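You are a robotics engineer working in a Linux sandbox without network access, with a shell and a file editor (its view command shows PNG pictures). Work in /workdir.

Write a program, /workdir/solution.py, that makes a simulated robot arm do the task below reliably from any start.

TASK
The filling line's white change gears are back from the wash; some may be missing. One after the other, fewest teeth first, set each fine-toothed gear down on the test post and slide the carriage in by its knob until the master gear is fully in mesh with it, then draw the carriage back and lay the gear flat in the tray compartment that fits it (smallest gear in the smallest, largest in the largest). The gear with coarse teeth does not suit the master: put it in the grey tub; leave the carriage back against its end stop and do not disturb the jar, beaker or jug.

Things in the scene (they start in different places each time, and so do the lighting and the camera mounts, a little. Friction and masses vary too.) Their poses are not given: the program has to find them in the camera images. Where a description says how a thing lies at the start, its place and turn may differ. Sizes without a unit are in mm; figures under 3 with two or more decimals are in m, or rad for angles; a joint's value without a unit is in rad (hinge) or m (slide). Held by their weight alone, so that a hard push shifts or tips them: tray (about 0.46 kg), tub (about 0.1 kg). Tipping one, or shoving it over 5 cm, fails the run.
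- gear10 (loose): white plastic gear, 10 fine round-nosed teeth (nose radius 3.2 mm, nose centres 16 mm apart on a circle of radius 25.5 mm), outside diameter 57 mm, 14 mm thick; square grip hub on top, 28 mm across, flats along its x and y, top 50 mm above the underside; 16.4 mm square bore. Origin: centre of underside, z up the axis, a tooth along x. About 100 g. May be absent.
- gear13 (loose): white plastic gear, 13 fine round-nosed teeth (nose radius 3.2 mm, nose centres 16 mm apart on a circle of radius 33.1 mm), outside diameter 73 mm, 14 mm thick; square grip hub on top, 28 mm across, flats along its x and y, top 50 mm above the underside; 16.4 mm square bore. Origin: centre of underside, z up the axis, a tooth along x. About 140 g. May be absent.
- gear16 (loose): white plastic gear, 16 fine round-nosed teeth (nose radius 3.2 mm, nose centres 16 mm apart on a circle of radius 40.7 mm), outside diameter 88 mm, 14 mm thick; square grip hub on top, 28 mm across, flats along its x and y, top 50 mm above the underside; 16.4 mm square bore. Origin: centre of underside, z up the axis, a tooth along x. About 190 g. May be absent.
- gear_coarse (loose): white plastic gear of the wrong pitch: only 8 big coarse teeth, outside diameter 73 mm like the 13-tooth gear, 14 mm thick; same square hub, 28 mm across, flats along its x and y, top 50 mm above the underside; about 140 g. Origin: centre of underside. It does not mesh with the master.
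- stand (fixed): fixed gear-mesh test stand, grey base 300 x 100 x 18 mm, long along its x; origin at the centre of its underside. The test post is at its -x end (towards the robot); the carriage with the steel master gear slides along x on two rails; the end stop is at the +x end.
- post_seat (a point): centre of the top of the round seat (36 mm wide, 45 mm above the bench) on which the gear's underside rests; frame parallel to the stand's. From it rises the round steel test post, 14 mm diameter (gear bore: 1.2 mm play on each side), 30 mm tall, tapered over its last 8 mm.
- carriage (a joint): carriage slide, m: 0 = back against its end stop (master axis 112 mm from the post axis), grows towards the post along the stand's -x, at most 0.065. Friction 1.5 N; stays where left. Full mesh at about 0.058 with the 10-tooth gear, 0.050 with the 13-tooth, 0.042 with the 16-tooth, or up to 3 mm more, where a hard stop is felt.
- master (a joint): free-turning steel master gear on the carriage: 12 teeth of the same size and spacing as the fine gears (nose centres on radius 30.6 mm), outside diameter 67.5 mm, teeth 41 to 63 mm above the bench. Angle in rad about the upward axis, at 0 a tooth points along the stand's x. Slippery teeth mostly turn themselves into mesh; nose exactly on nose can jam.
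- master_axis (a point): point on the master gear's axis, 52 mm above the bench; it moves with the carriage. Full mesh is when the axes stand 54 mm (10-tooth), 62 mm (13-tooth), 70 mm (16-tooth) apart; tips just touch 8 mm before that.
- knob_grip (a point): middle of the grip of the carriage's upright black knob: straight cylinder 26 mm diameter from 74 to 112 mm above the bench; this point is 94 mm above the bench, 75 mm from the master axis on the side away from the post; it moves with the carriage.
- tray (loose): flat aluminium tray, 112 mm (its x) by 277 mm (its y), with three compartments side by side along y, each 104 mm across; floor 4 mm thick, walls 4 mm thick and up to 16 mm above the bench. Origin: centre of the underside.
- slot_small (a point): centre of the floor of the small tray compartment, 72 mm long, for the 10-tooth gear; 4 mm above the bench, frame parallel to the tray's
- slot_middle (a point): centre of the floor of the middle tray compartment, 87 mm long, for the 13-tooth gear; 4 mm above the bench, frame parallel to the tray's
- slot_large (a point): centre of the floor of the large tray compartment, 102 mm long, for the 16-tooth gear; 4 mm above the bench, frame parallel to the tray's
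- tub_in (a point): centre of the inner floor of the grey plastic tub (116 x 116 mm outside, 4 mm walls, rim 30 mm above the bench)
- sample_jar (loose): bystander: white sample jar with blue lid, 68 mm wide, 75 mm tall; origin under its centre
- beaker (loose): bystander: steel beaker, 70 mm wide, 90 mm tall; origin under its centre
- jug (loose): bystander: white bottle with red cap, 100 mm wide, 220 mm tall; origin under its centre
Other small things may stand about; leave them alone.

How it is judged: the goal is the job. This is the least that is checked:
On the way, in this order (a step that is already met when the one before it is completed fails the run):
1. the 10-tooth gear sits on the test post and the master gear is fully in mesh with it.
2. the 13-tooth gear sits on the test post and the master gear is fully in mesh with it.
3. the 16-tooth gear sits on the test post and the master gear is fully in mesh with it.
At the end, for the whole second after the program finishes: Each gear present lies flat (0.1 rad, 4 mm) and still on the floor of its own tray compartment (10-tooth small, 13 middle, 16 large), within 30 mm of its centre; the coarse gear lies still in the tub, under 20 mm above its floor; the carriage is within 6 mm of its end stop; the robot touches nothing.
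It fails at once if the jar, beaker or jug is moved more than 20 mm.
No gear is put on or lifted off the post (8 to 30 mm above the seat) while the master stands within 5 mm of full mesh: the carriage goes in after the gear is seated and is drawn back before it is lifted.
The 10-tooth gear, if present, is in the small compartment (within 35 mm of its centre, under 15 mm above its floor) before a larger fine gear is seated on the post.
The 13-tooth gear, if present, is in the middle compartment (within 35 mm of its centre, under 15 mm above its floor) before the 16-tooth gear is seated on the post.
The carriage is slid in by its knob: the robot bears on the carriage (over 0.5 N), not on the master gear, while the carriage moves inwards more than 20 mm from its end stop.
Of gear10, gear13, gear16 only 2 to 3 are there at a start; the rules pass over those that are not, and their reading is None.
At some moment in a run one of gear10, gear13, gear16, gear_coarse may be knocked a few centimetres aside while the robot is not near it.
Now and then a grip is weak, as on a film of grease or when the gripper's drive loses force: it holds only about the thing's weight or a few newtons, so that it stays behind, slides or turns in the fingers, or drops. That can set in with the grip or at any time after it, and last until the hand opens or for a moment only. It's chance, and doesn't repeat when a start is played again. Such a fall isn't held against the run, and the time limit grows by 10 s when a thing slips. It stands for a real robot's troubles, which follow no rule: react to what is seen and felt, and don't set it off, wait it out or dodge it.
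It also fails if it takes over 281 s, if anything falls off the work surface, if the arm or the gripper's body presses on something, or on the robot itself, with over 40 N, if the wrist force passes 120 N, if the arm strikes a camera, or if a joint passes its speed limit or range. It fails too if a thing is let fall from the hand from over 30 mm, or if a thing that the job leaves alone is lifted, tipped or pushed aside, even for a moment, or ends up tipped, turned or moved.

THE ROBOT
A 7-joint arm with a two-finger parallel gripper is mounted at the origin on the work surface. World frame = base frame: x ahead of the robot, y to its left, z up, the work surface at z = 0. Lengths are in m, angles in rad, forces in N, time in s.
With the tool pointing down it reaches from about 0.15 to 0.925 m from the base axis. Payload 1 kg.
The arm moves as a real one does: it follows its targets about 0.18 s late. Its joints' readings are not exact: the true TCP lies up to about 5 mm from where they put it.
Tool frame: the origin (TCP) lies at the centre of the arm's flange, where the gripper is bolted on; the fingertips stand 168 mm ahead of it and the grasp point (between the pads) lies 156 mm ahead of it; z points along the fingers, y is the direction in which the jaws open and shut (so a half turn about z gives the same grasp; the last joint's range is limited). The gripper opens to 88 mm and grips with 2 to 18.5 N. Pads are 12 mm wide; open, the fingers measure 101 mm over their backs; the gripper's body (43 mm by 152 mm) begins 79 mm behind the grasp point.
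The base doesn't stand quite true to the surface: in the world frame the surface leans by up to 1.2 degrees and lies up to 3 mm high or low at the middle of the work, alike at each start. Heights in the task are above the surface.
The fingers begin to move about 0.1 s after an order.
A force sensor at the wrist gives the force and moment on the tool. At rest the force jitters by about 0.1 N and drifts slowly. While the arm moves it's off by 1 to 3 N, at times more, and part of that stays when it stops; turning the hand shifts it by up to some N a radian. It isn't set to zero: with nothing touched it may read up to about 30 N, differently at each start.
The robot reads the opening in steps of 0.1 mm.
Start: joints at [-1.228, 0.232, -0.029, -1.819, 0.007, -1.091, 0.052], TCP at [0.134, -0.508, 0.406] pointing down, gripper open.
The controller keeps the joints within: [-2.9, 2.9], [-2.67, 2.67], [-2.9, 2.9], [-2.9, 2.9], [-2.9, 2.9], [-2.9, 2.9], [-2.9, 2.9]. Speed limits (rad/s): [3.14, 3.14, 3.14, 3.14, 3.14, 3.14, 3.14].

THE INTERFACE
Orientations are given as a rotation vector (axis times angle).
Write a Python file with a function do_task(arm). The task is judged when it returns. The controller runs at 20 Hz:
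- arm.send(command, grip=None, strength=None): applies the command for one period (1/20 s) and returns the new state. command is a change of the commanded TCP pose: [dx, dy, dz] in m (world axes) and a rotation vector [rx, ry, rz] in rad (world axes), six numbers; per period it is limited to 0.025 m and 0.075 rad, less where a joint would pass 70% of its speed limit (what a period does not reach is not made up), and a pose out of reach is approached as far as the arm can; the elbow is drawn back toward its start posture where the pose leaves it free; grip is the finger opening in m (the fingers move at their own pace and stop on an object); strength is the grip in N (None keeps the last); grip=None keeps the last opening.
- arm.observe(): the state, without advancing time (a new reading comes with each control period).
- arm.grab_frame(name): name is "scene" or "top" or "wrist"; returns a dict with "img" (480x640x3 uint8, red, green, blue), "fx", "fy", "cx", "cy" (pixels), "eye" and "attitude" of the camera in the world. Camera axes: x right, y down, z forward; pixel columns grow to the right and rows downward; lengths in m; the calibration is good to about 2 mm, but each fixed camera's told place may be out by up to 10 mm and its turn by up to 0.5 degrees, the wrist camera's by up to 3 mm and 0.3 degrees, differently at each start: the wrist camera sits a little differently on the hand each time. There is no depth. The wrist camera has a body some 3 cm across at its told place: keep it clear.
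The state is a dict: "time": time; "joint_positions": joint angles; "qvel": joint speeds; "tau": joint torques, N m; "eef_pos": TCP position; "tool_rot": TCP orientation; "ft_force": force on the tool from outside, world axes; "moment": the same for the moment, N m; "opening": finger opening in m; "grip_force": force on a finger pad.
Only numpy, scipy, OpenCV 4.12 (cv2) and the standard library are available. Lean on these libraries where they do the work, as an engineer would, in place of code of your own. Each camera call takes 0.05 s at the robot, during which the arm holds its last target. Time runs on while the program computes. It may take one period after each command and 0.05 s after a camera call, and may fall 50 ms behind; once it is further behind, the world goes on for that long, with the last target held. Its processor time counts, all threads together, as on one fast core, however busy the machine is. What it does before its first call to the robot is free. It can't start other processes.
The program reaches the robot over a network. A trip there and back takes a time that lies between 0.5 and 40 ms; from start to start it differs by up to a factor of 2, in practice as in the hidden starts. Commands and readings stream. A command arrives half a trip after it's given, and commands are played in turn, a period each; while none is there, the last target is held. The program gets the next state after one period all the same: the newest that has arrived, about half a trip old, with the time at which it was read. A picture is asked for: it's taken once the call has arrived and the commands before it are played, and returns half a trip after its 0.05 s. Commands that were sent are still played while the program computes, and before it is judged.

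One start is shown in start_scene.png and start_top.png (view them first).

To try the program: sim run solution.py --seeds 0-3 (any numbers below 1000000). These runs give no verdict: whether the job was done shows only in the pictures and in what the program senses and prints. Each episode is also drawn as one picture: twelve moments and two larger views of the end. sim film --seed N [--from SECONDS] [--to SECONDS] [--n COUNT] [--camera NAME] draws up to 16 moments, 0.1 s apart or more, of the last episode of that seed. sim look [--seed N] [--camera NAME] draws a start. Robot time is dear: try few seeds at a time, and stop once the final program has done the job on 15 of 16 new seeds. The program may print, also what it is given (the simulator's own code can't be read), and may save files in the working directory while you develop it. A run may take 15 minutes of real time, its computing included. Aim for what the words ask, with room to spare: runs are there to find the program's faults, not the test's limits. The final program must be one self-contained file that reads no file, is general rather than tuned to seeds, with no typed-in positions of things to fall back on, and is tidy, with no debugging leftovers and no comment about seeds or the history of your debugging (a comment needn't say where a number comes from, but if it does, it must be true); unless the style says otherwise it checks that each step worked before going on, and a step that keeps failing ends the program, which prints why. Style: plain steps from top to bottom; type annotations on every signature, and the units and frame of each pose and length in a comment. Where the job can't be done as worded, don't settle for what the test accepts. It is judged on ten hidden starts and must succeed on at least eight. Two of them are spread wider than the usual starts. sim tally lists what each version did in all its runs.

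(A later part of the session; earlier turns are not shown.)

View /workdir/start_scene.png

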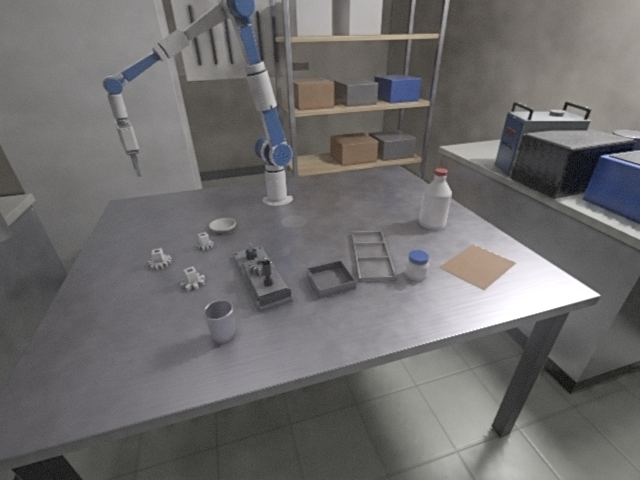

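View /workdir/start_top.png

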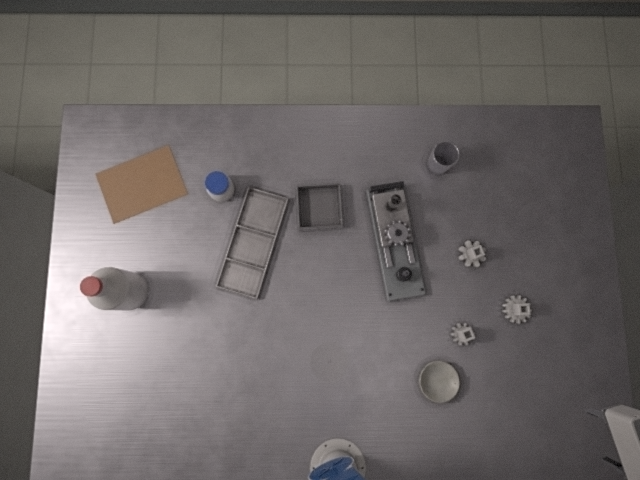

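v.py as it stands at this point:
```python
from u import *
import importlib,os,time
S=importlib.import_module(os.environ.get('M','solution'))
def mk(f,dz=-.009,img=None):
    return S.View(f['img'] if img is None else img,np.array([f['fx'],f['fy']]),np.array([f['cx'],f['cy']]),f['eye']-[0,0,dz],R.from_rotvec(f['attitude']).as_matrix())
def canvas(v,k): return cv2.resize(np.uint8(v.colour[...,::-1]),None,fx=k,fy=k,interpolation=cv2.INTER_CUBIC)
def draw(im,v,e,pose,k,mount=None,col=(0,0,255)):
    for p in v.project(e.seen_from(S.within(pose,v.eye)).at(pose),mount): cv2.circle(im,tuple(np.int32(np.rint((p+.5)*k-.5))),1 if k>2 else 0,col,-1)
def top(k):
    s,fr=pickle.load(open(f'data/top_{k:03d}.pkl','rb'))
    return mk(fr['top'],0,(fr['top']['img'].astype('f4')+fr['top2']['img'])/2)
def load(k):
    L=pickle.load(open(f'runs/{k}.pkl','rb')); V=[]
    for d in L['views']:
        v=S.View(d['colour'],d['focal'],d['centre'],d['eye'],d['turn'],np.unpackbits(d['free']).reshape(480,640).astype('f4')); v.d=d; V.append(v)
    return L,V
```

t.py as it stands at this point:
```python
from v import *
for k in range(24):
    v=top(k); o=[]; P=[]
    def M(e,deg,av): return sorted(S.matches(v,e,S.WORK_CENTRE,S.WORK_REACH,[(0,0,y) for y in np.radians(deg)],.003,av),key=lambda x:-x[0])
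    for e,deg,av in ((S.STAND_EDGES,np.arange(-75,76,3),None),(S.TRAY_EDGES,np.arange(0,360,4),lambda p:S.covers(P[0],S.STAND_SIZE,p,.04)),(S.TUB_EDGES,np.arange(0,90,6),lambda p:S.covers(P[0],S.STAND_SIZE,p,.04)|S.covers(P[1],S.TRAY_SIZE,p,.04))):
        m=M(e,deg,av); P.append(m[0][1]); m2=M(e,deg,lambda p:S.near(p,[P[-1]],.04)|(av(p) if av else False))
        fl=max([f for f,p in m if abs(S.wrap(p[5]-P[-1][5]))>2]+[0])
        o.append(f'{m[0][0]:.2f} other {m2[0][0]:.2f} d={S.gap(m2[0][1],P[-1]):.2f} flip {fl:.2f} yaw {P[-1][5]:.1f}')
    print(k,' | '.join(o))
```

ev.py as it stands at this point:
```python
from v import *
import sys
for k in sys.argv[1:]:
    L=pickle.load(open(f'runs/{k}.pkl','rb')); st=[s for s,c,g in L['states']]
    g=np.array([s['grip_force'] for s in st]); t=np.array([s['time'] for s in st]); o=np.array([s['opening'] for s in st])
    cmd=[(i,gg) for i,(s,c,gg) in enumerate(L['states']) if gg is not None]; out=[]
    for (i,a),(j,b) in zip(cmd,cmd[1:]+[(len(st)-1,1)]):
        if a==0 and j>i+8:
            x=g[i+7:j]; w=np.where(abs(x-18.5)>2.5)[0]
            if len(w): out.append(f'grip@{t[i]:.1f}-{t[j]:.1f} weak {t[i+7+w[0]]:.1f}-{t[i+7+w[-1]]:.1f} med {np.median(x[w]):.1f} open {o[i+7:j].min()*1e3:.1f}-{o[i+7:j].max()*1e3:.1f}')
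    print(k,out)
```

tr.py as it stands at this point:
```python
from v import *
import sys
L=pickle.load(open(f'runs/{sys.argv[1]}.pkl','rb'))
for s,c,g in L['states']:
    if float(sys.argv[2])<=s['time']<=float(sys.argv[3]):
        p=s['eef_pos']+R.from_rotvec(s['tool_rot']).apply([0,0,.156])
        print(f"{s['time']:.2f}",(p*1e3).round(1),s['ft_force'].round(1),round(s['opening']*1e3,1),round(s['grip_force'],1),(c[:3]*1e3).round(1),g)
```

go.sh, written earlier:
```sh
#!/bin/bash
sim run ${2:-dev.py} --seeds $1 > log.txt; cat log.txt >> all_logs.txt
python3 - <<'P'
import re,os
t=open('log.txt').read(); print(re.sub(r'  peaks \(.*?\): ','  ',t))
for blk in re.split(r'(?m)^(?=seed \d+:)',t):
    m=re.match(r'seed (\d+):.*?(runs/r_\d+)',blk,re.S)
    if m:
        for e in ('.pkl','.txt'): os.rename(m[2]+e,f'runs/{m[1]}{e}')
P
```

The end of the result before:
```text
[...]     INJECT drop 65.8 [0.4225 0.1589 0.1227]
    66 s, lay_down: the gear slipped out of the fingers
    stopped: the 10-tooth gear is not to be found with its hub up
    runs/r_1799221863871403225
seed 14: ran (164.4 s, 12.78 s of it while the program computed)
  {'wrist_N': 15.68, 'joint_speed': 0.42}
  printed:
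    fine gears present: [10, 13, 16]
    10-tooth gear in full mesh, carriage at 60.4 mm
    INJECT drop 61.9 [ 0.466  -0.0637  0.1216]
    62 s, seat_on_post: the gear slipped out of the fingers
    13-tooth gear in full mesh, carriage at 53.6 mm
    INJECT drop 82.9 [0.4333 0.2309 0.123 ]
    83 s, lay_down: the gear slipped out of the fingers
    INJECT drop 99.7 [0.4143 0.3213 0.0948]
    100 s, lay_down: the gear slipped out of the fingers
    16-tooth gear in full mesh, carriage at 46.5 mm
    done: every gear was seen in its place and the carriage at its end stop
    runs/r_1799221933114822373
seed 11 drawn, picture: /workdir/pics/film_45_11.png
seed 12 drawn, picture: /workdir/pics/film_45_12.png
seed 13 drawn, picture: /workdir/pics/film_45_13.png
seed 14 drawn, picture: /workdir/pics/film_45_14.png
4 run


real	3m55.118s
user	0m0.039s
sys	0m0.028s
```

```bash
cd /workdir; for k in 12 13; do tail -22 runs/$k.txt | cut -c1-150; done; grep -A14 '!!' runs/14.txt | cut -c1-150; cat > t.py <<'E'
from v import *
ims=[]
for k,t0 in ((12,50),(13,66),(14,62),(14,83)):
    L,V=load(k); ims+=[canvas(v,1) for v in V if v.d['t']>t0][(0 if (k,t0)==(14,62) else 2):][:3]
cv2.imwrite('m.png',grid(ims,3))
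E
python3 t.py; sim film --seed 12 --from 49 --to 50.5 --n 12
```

View /workdir/m.png

```text
  39.4-  41.4   feel True [ 0.6931 -0.0407  0.0962  0.0021  0.0059  1.4528]
  42.8-  42.8 follow_stand [] v16 [ 0.5064 -0.0187 -0.0002 -0.0001  0.0008 -0.1177 -0.0004]
  42.8-  42.8 master_yaw [] v16 0.4886921905584123
  39.4-  42.8 draw_back [] v16 None
  44.4-  44.4 fit_gear [10] v17 [array([ 0.5059, -0.0187,  0.0456,  0.0027,  0.0042,  0.1529]), 0.7317163518979829]
  42.8-  44.4 find_gear [10] v17 [ 0.5059 -0.0187  0.0456  0.0027  0.0042  0.1529]
  45.6-  46.7   feel False [ 0.5057 -0.0186  0.08    0.0018  0.001   1.7237]
  44.4-  47.1 grasp [] v17 [-0.0002  0.     -0.0337  0.      0.     -1.5708]
  47.9-  48.2 check_hold [10] v18 [-0.0002 -0.0001 -0.0335  0.0073 -0.0088 -1.5674]
  42.8-  49.7 lay_down !! the gear slipped out of the fingers
  50.9-  52.2 measure_vessel ['tray'] v19 [ 0.4875  0.2795 -0.0014  0.0002  0.0007  4.1844]
  52.2-  54.4 measure_vessel ['tub'] v20 [ 0.6876  0.1193 -0.0021 -0.0001  0.0002  0.0119]
  56.4-  56.4 fit_askew [10] v21 [array([0.4046, 0.2608, 0.0219, 0.0286, 0.6538, 1.002 ]), 0.20438550052847815]
  59.2-  59.2 fit_gear [10] v22 [array([ 0.4207,  0.2017, -0.    , -0.0058,  0.011 ,  1.5439]), 0.19134982994022562]
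  59.2-  59.2 fit_askew [10] v22 [array([ 0.4086,  0.2196,  0.0306, -0.551 ,  0.2765,  5.7933]), 0.3291764423970844]
  63.8-  63.8 fit_askew [10] v23 [array([ 0.4067,  0.2161,  0.0237, -0.5596,  0.3351,  2.6233]), 0.33410677354656415]
  72.4-  72.4 fit_askew [10] v25 [array([ 0.6079, -0.0374,  0.0387, -0.0744,  0.3001,  1.0195]), 0.28982265803908386]
  75.5-  75.5 fit_askew [10] v26 [array([0.4765, 0.2049, 0.0012, 0.1552, 0.1241, 4.1536]), 0.20033513553941934]
  78.0-  78.0 fit_askew [10] v27 [array([ 0.4069,  0.2182,  0.0288, -0.5452,  0.3913,  5.7485]), 0.2960137021825832]
  80.9-  80.9 fit_askew [10] v28 [array([ 0.5168,  0.2902,  0.0001,  0.047 , -0.0677,  5.7269]), 0.267666314656479]
  54.4-  80.9 find_gear !! the 10-tooth gear is not to be found with its hub up
  54.4-  80.9 lay_down !! the 10-tooth gear is not to be found with its hub up
  61.0-  63.8 grasp [] v21 [-0.0001  0.     -0.0338  0.      0.      0.    ]
  64.6-  65.0 check_hold [10] v22 [-0.0006  0.0002 -0.0341  0.0049 -0.0012 -0.0032]
  59.5-  66.3 lay_down !! the gear slipped out of the fingers
  67.4-  68.8 measure_vessel ['tray'] v23 [ 0.4475  0.2838 -0.0009 -0.0001  0.      4.1476]
  68.8-  70.8 measure_vessel ['tub'] v24 [ 0.6825  0.1876 -0.0014 -0.0001  0.0001  0.1212]
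  72.9-  72.9 fit_gear [10] v25 [array([ 0.3571,  0.2699,  0.0002, -0.0095,  0.0033,  1.0225]), 0.15952218482774408]
  72.9-  72.9 fit_askew [10] v25 [array([ 0.4152,  0.3625, -0.0112,  0.0068, -0.0467,  2.3045]), 0.22736224594049223]
  75.7-  75.7 fit_gear [10] v26 [array([ 0.3096,  0.1677, -0.0003, -0.0061,  0.0064,  1.6752]), 0.19069657153461828]
  75.7-  75.7 fit_askew [10] v26 [array([0.3272, 0.1933, 0.038 , 0.4872, 0.5227, 5.0413]), 0.3308446823025833]
  79.9-  79.9 fit_gear [10] v27 [array([ 0.3264,  0.1875,  0.0381, -0.0102, -0.0042,  1.1266]), 0.17309886171476807]
  79.9-  79.9 fit_askew [10] v27 [array([ 0.3288,  0.187 ,  0.0321, -0.2835, -0.0707,  3.4167]), 0.22916704528802131]
  88.2-  88.2 fit_gear [8] v29 [array([ 0.5923, -0.0024,  0.0001,  0.0019, -0.0013,  0.9192]), 0.12829895113594936]
  88.2-  88.2 fit_askew [10] v29 [array([ 0.5498,  0.0338,  0.0455, -0.4275,  0.6879,  1.3684]), 0.2612317568323883]
  90.9-  90.9 fit_gear [8] v30 [array([ 0.592 ,  0.0028,  0.0002, -0.0051, -0.0049,  0.8842]), 0.14526796169040057]
  90.9-  90.9 fit_gear [10] v30 [array([ 0.6173,  0.0614,  0.    , -0.0107, -0.0145,  1.5854]), 0.21295580951502807]
  90.9-  90.9 fit_askew [10] v30 [array([ 0.5757,  0.0355,  0.0609, -0.1211, -0.0625,  0.4043]), 0.2733195208988828]
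  94.1-  94.1 fit_askew [10] v31 [array([0.3269, 0.1924, 0.0255, 0.0226, 0.0953, 2.0356]), 0.18269147615976367]
  97.7-  97.7 fit_gear [16] v32 [array([ 0.3896, -0.2513,  0.0018, -0.0058,  0.0022,  1.1148]), 0.7441281979904433]
  97.7-  97.7 fit_gear [13] v32 [array([ 0.3174, -0.3581,  0.0018, -0.0022, -0.0024,  5.2277]), 0.6666022982554399]
  97.7-  97.7 fit_askew [10] v32 [array([ 0.3378, -0.3493,  0.0119,  0.2237, -0.5073,  0.4852]), 0.3337879466627375]
  70.8-  97.7 find_gear !! the 10-tooth gear is not to be found with its hub up
  70.8-  97.7 lay_down !! the 10-tooth gear is not to be found with its hub up
  51.5-  62.4 seat_on_post !! the gear slipped out of the fingers
  64.7-  64.7 fit_gear [10] v24 [array([ 0.3998, -0.0454,  0.0001,  0.0009, -0.0044,  0.1806]), 0.13488340932168677]
  64.7-  64.7 fit_askew [13] v24 [array([ 0.4645, -0.0611,  0.0464, -0.0014,  0.0041,  4.054 ]), 0.7706853231474712]
  63.5-  64.7 find_gear [13] v24 [ 0.4645 -0.0611  0.0464 -0.0014  0.0041  4.054 ]
  63.5-  64.7 seat_on_post [13] v24 None
  67.6-  67.6 follow_stand [] v25 [ 0.4655 -0.0611 -0.0001 -0.0003  0.0009  0.1281 -0.0004]
  67.6-  68.9   feel False [ 0.6513 -0.0367  0.0976  0.0019  0.001   1.6982]
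  64.7-  69.3 take_knob [] v25 None
  69.3-  71.7   feel True [ 0.5979 -0.0435  0.0968  0.002  -0.0047  1.6989]
  72.2-  72.2 follow_stand [] v26 [ 0.4653 -0.0615 -0.0002 -0.0001  0.0006  0.1273  0.0536]
  64.7-  72.2 mesh [13] v26 None
  72.2-  72.2 take_knob [] v26 None
  72.2-  74.1   feel True [ 0.6516 -0.0368  0.0964  0.0016  0.0061  1.6976]
  75.5-  75.5 follow_stand [] v27 [ 0.4656 -0.0613 -0.0002 -0.0001  0.0009  0.1275 -0.0001]
  75.5-  75.5 master_yaw [] v27 0.13962634015954636
--
  75.5-  83.4 lay_down !! the gear slipped out of the fingers
  84.6-  85.7 measure_vessel ['tray'] v30 [ 0.4317  0.3097 -0.0019  0.0001  0.0011  4.3661]
  85.7-  87.5 measure_vessel ['tub'] v31 [ 0.6099  0.1632 -0.001  -0.0001  0.      1.393 ]
  89.3-  89.3 fit_gear [13] v32 [array([ 0.3988,  0.3391,  0.0063, -0.0101, -0.003 ,  2.9155]), 0.6080400211524486]
  89.3-  89.3 fit_gear [10] v32 [array([ 0.3701,  0.2705, -0.    ,  0.0022,  0.0007,  1.4254]), 0.16327801381624696]
  89.3-  89.3 fit_gear [10] v32 [array([ 0.433 ,  0.2469,  0.0002,  0.0027, -0.001 ,  1.3286]), 0.1455139766469987]
  89.3-  89.3 fit_gear [10] v32 [array([ 0.3447,  0.3142,  0.0005,  0.0064, -0.0029,  1.2689]), 0.23439864095527313]
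  89.3-  89.3 fit_askew [13] v32 [array([0.3965, 0.3395, 0.0113, 0.0519, 0.2272, 4.3715]), 0.809419418686504]
  92.7-  92.7 fit_gear [13] v33 [array([ 0.3996,  0.3385,  0.0102, -0.0066,  0.0176,  2.9213]), 0.5149978710674935]
  92.7-  92.7 fit_gear [13] v33 [array([ 0.3771,  0.2799,  0.0111, -0.005 ,  0.0033,  4.3455]), 0.20361901628589293]
  92.7-  92.7 fit_gear [10] v33 [array([ 0.3394,  0.3442,  0.0053, -0.0034,  0.0021,  2.9625]), 0.7104469437852413]
  92.7-  92.7 fit_askew [13] v33 [array([0.3964, 0.3394, 0.0117, 0.0503, 0.2269, 4.371 ]), 0.7726290667583514]
  87.5-  92.7 find_gear [13] v33 [0.3964 0.3394 0.0117 0.0503 0.2269 4.371 ]
  96.0-  97.1   feel False [0.404  0.3376 0.0454 0.0516 0.2268 1.2291]
  92.7-  97.6 grasp [] v33 [-0.0005  0.     -0.0338  0.      0.      3.1416]
--
  87.5- 100.2 lay_down !! the gear slipped out of the fingers
 101.3- 102.5 measure_vessel ['tray'] v35 [ 0.4262  0.3119 -0.0018 -0.0001  0.001   4.3682]
 102.5- 104.4 measure_vessel ['tub'] v36 [ 0.6099  0.1632 -0.0015 -0.0002  0.      1.3936]
 106.2- 106.2 fit_gear [13] v37 [array([ 0.4098,  0.332 ,  0.0031, -0.0017,  0.0042,  3.964 ]), 0.8243090899994507]
 106.2- 106.2 fit_gear [10] v37 [array([ 0.3329,  0.3462,  0.0028, -0.0026,  0.0037,  2.9649]), 0.7052727360714599]
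 104.4- 106.2 find_gear [13] v37 [ 0.4098  0.332   0.0031 -0.0017  0.0042  3.964 ]
 104.4- 106.2 lay_down [13] v37 None
 108.9- 108.9 fit_gear [16] v38 [array([ 0.6559, -0.164 ,  0.0011, -0.0011,  0.0067,  0.6202]), 0.7900172776580258]
 108.9- 108.9 fit_gear [10] v38 [array([ 0.5906, -0.0815,  0.0013,  0.0052, -0.0097,  1.2204]), 0.1654424451136157]
 108.9- 108.9 fit_gear [10] v38 [array([ 0.6351, -0.0763,  0.0012,  0.0149,  0.0013,  1.3287]), 0.14567427579610648]
 106.2- 108.9 find_gear [16] v38 [ 0.6559 -0.164   0.0011 -0.0011  0.0067  0.6202]
 111.5- 112.6   feel False [ 0.6559 -0.1644  0.0356 -0.0014 -0.0003 -0.9506]
 108.9- 113.0 grasp [] v38 [ 0.      0.     -0.0327  0.      0.      1.5708]
 113.8- 114.2 check_hold [16] v39 [-0.0004  0.0001 -0.0329 -0.0004  0.0023  1.5693]
 116.5- 116.5 check_hold [16] v40 [-0.0006 -0.0001 -0.0331 -0.0024  0.0016  1.57  ]
picture: /workdir/pics/part_2_12.png
```

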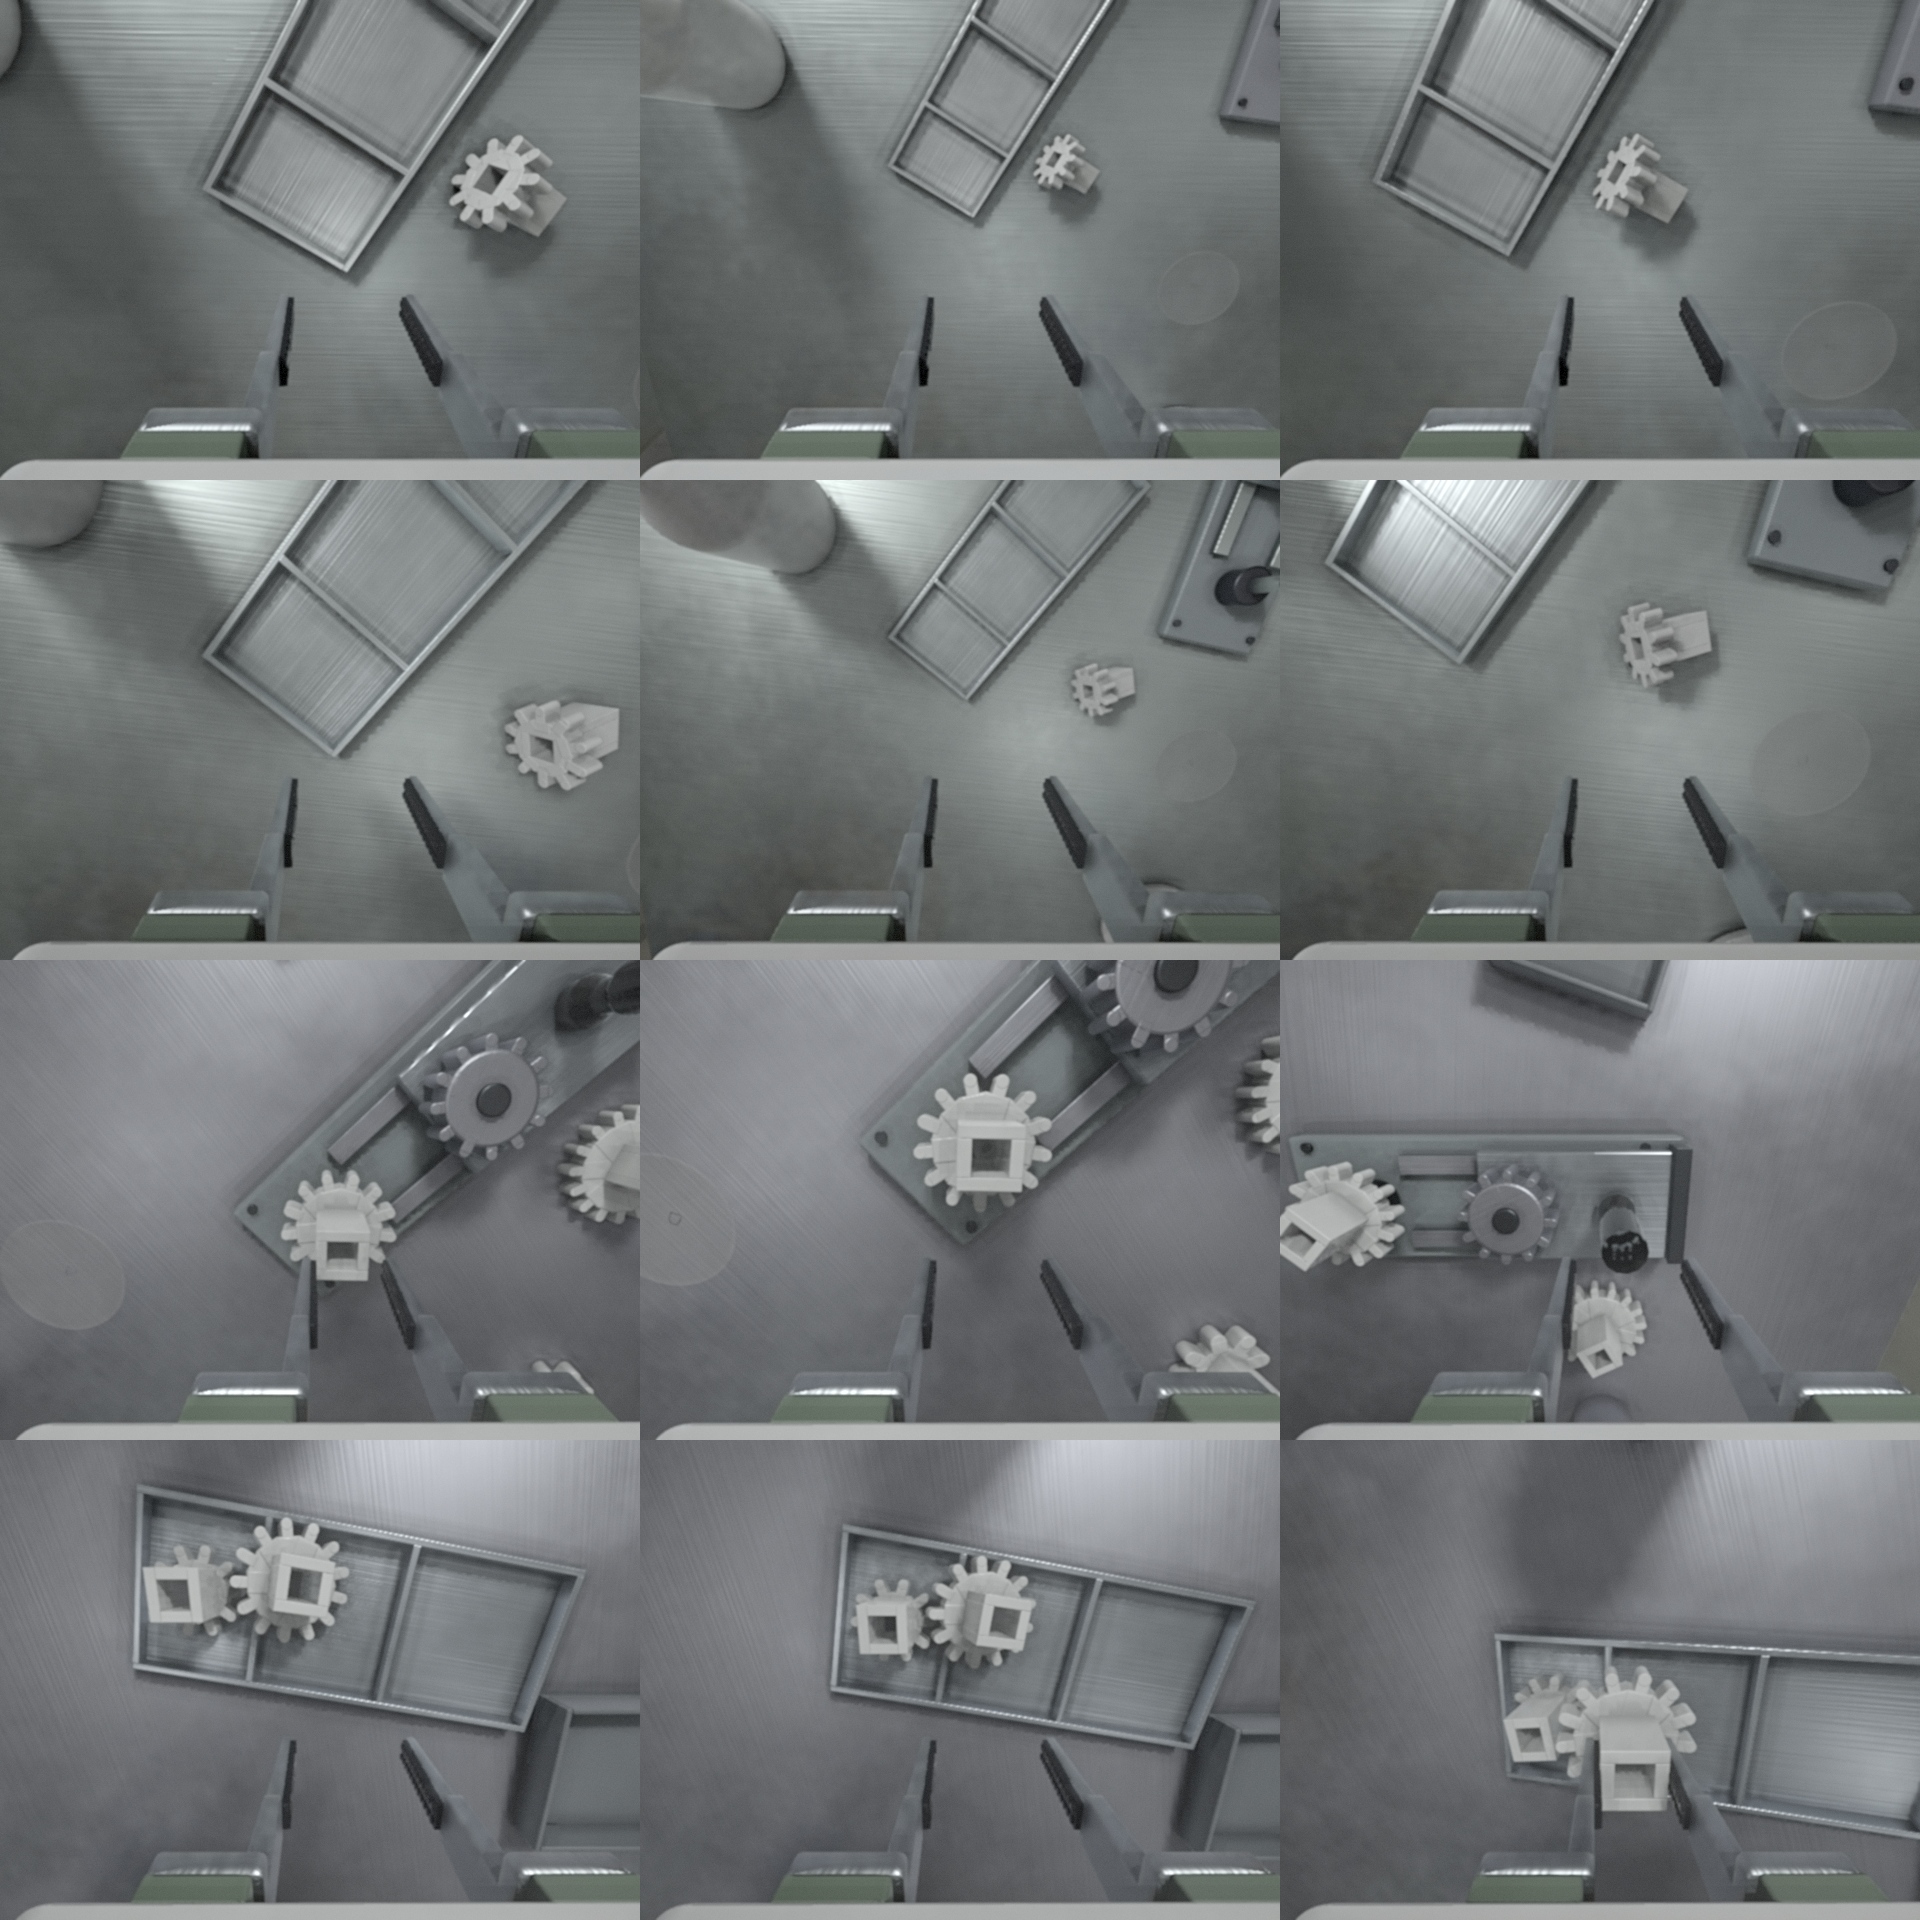

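```bash
cd /workdir; time ./go.sh 15-22 | grep -v -e 'full mesh' -e runs/ -e printed -e drawn; python3 ev.py 15 16 17 18 19 20 21 22; cat > ev2.py <<'E'
import sys,re
for k in sys.argv[1:]:
    for l in open(f'runs/{k}.txt'):
        m=re.search(r'check_hold.*v\d+ \[(.*)\]',l)
        if m:
            x=list(map(float,m[1].split()))
            if abs(x[2]+.0337)>.002 or abs(x[0])>.002 or abs(x[4])>.03 or abs(x[1])>.001: print(k,l.strip())
E
python3 ev2.py 3 4 5 6 7 8 9 10 15 16 17 18 19 20 21 22; python3 tr.py 3 49.4 49.9; python3 tr.py 4 62 62.5
```

```text
seed 15: ran (116.19 s, 8.32 s of it while the program computed)
  {'wrist_N': 25.11, 'joint_speed': 0.4}
    fine gears present: [13, 16]
    done: every gear was seen in its place and the carriage at its end stop
seed 16: ran (122.56 s, 7.01 s of it while the program computed)
  {'wrist_N': 18.51, 'joint_speed': 0.4}
    fine gears present: [10, 13]
    93 s, lay_down: the gear slipped out of the fingers
    done: every gear was seen in its place and the carriage at its end stop
seed 17: ran (110.83 s, 7.83 s of it while the program computed)
  {'wrist_N': 15.44, 'joint_speed': 0.41}
    fine gears present: [13, 16]
    done: every gear was seen in its place and the carriage at its end stop
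seed 18: ran (109.04 s, 6.47 s of it while the program computed)
  {'wrist_N': 13.41, 'joint_speed': 0.45}
    fine gears present: [10, 13]
    done: every gear was seen in its place and the carriage at its end stop
seed 19: ran (113.24 s, 8.62 s of it while the program computed)
  {'wrist_N': 12.85, 'joint_speed': 0.39}
    fine gears present: [13, 16]
    done: every gear was seen in its place and the carriage at its end stop
seed 20: ran (112.17 s, 6.4 s of it while the program computed)
  {'wrist_N': 14.97, 'joint_speed': 0.4}
    fine gears present: [10, 13]
    done: every gear was seen in its place and the carriage at its end stop
seed 21: ran (107.05 s, 5.67 s of it while the program computed)
  {'wrist_N': 17.48, 'joint_speed': 0.4}
    fine gears present: [10, 16]
    done: every gear was seen in its place and the carriage at its end stop
seed 22: ran (147.02 s, 7.02 s of it while the program computed)
  {'wrist_N': 17.65, 'joint_speed': 0.41}
    fine gears present: [10, 13, 16]
    done: every gear was seen in its place and the carriage at its end stop
8 run

15 ['grip@37.8-42.4 weak 38.1-42.4 med 12.0 open 25.8-25.8', 'grip@72.1-76.9 weak 72.5-76.8 med 12.0 open 25.8-25.8']
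16 ['grip@35.3-40.3 weak 35.7-40.2 med 12.0 open 25.8-25.8', 'grip@69.2-74.7 weak 69.6-74.7 med 12.0 open 25.8-25.8', 'grip@92.3-93.5 weak 92.8-93.4 med 3.0 open 17.9-27.9']
17 ['grip@37.7-42.5 weak 38.1-42.4 med 12.0 open 25.8-25.8', 'grip@71.8-76.9 weak 72.1-76.9 med 12.0 open 25.8-25.8']
18 ['grip@34.2-39.3 weak 34.5-39.3 med 12.0 open 25.8-25.8', 'grip@67.7-72.7 weak 68.0-72.7 med 12.0 open 25.8-25.8', 'grip@78.6-84.5 weak 81.7-81.7 med 14.6 open 27.8-27.9']
19 ['grip@27.9-34.8 weak 30.1-30.1 med 12.8 open 27.8-27.9', 'grip@39.4-44.3 weak 39.8-44.3 med 12.0 open 25.8-25.8', 'grip@72.7-77.6 weak 73.1-77.6 med 12.0 open 25.8-25.8']
20 ['grip@35.4-40.7 weak 35.7-40.7 med 12.0 open 25.8-25.8', 'grip@70.5-76.0 weak 70.9-76.0 med 12.0 open 25.8-25.8']
21 ['grip@35.5-40.6 weak 35.9-40.5 med 12.0 open 25.8-25.8', 'grip@68.3-73.1 weak 68.7-73.1 med 12.0 open 25.8-25.8']
22 ['grip@36.1-41.2 weak 36.5-41.1 med 12.0 open 25.8-25.8', 'grip@72.4-77.6 weak 72.8-77.6 med 12.0 open 25.8-25.8', 'grip@105.7-110.8 weak 106.0-110.8 med 12.0 open 25.8-25.8']
4 64.3-  64.3 check_hold [13] v23 [-0.0003 -0.0003 -0.0357  0.0026  0.0083  1.5738]
18 82.5-  82.5 check_hold [13] v29 [ 0.0002  0.0002 -0.0371  0.0024 -0.0062  3.1402]
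19 32.1-  32.1 check_hold [13] v13 [-0.0001  0.0005 -0.0364  0.0006 -0.0065 -0.0034]
22 133.4- 133.4 check_hold [8] v46 [-0.0003  0.0004 -0.0317  0.0019  0.0029 -0.0007]
49.45 [485.7 385.8  60.7] [ 2.7 -0.2 -0.7] 27.8 18.5 [-0.  0.  0.] None
49.50 [485.6 385.8  60.6] [ 2.7 -0.3 -0.7] 27.8 18.5 [-0.   0.1  0.1] None
49.55 [485.5 385.8  60.5] [ 2.8 -0.3 -0.7] 27.8 18.5 [-0.   0.1  0.2] None
49.60 [485.5 385.8  60.4] [ 2.6 -0.5 -0.9] 27.9 13.3 [-0.   0.1  0.2] None
49.65 [485.6 385.9  60.6] [ 2.9 -0.6 -0.3] 27.9 10.1 [-0.   0.1  0.1] None
49.70 [485.8 386.1  60.7] [ 2.5 -0.4 -0.8] 27.8 18.5 [-0.  0.  0.] None
49.75 [485.9 386.2  60.9] [ 2.9 -0.5 -0.9] 27.8 18.5 [0. 0. 0.] None
49.80 [485.9 386.3  61.1] [ 2.6 -0.4 -0.9] 27.8 18.5 [0. 0. 0.] None
49.85 [486.  386.4  61.3] [ 2.7 -0.6 -0.9] 27.8 18.5 [0. 0. 0.] None
49.90 [486.  386.5  61.4] [ 2.5 -0.7 -0.9] 27.8 18.5 [0. 0. 0.] None
62.02 [ 409.8 -414.1   64.5] [-6.1 -0.6 -3.9] 27.8 18.5 [-0.  -0.1  5.2] None
62.07 [ 409.7 -413.9   64.8] [-6.1 -0.2 -4.1] 27.8 18.5 [-0.  -0.1  8. ] None
62.12 [ 409.4 -413.6   66. ] [-5.6 -0.4 -3.9] 27.8 18.5 [-0.1 -0.1  9.2] None
62.17 [ 408.6 -412.9   68.7] [-6.3 -1.3 -4.5] 27.8 18.5 [-0.  -0.1  8. ] None
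62.22 [ 408.1 -412.6   73.4] [-6.2 -1.3 -3.8] 27.9 14.6 [-0.  -0.1  5.2] None
62.27 [ 408.4 -413.    80.2] [-7.2 -1.4 -4.1] 27.9 18.6 [-0.  -0.   2.4] None
62.32 [ 408.8 -413.6   87.7] [-6.1 -1.1 -4.3] 27.8 18.5 [-0.  -0.   0.6] None
62.37 [ 409.4 -414.3   94.5] [-6.2 -1.4 -3.8] 27.8 18.5 [0.2 0.9 0. ] None
62.42 [ 409.8 -414.8   99.6] [-6.  -0.7 -3.3] 27.8 18.5 [0.8 3.8 0.1] None
62.47 [ 409.9 -414.8  102.7] [-5.9 -0.5 -3.3] 27.8 18.5 [1.8 8.4 0.1] None

real	5m34.918s
user	0m0.056s
sys	0m0.015s
```

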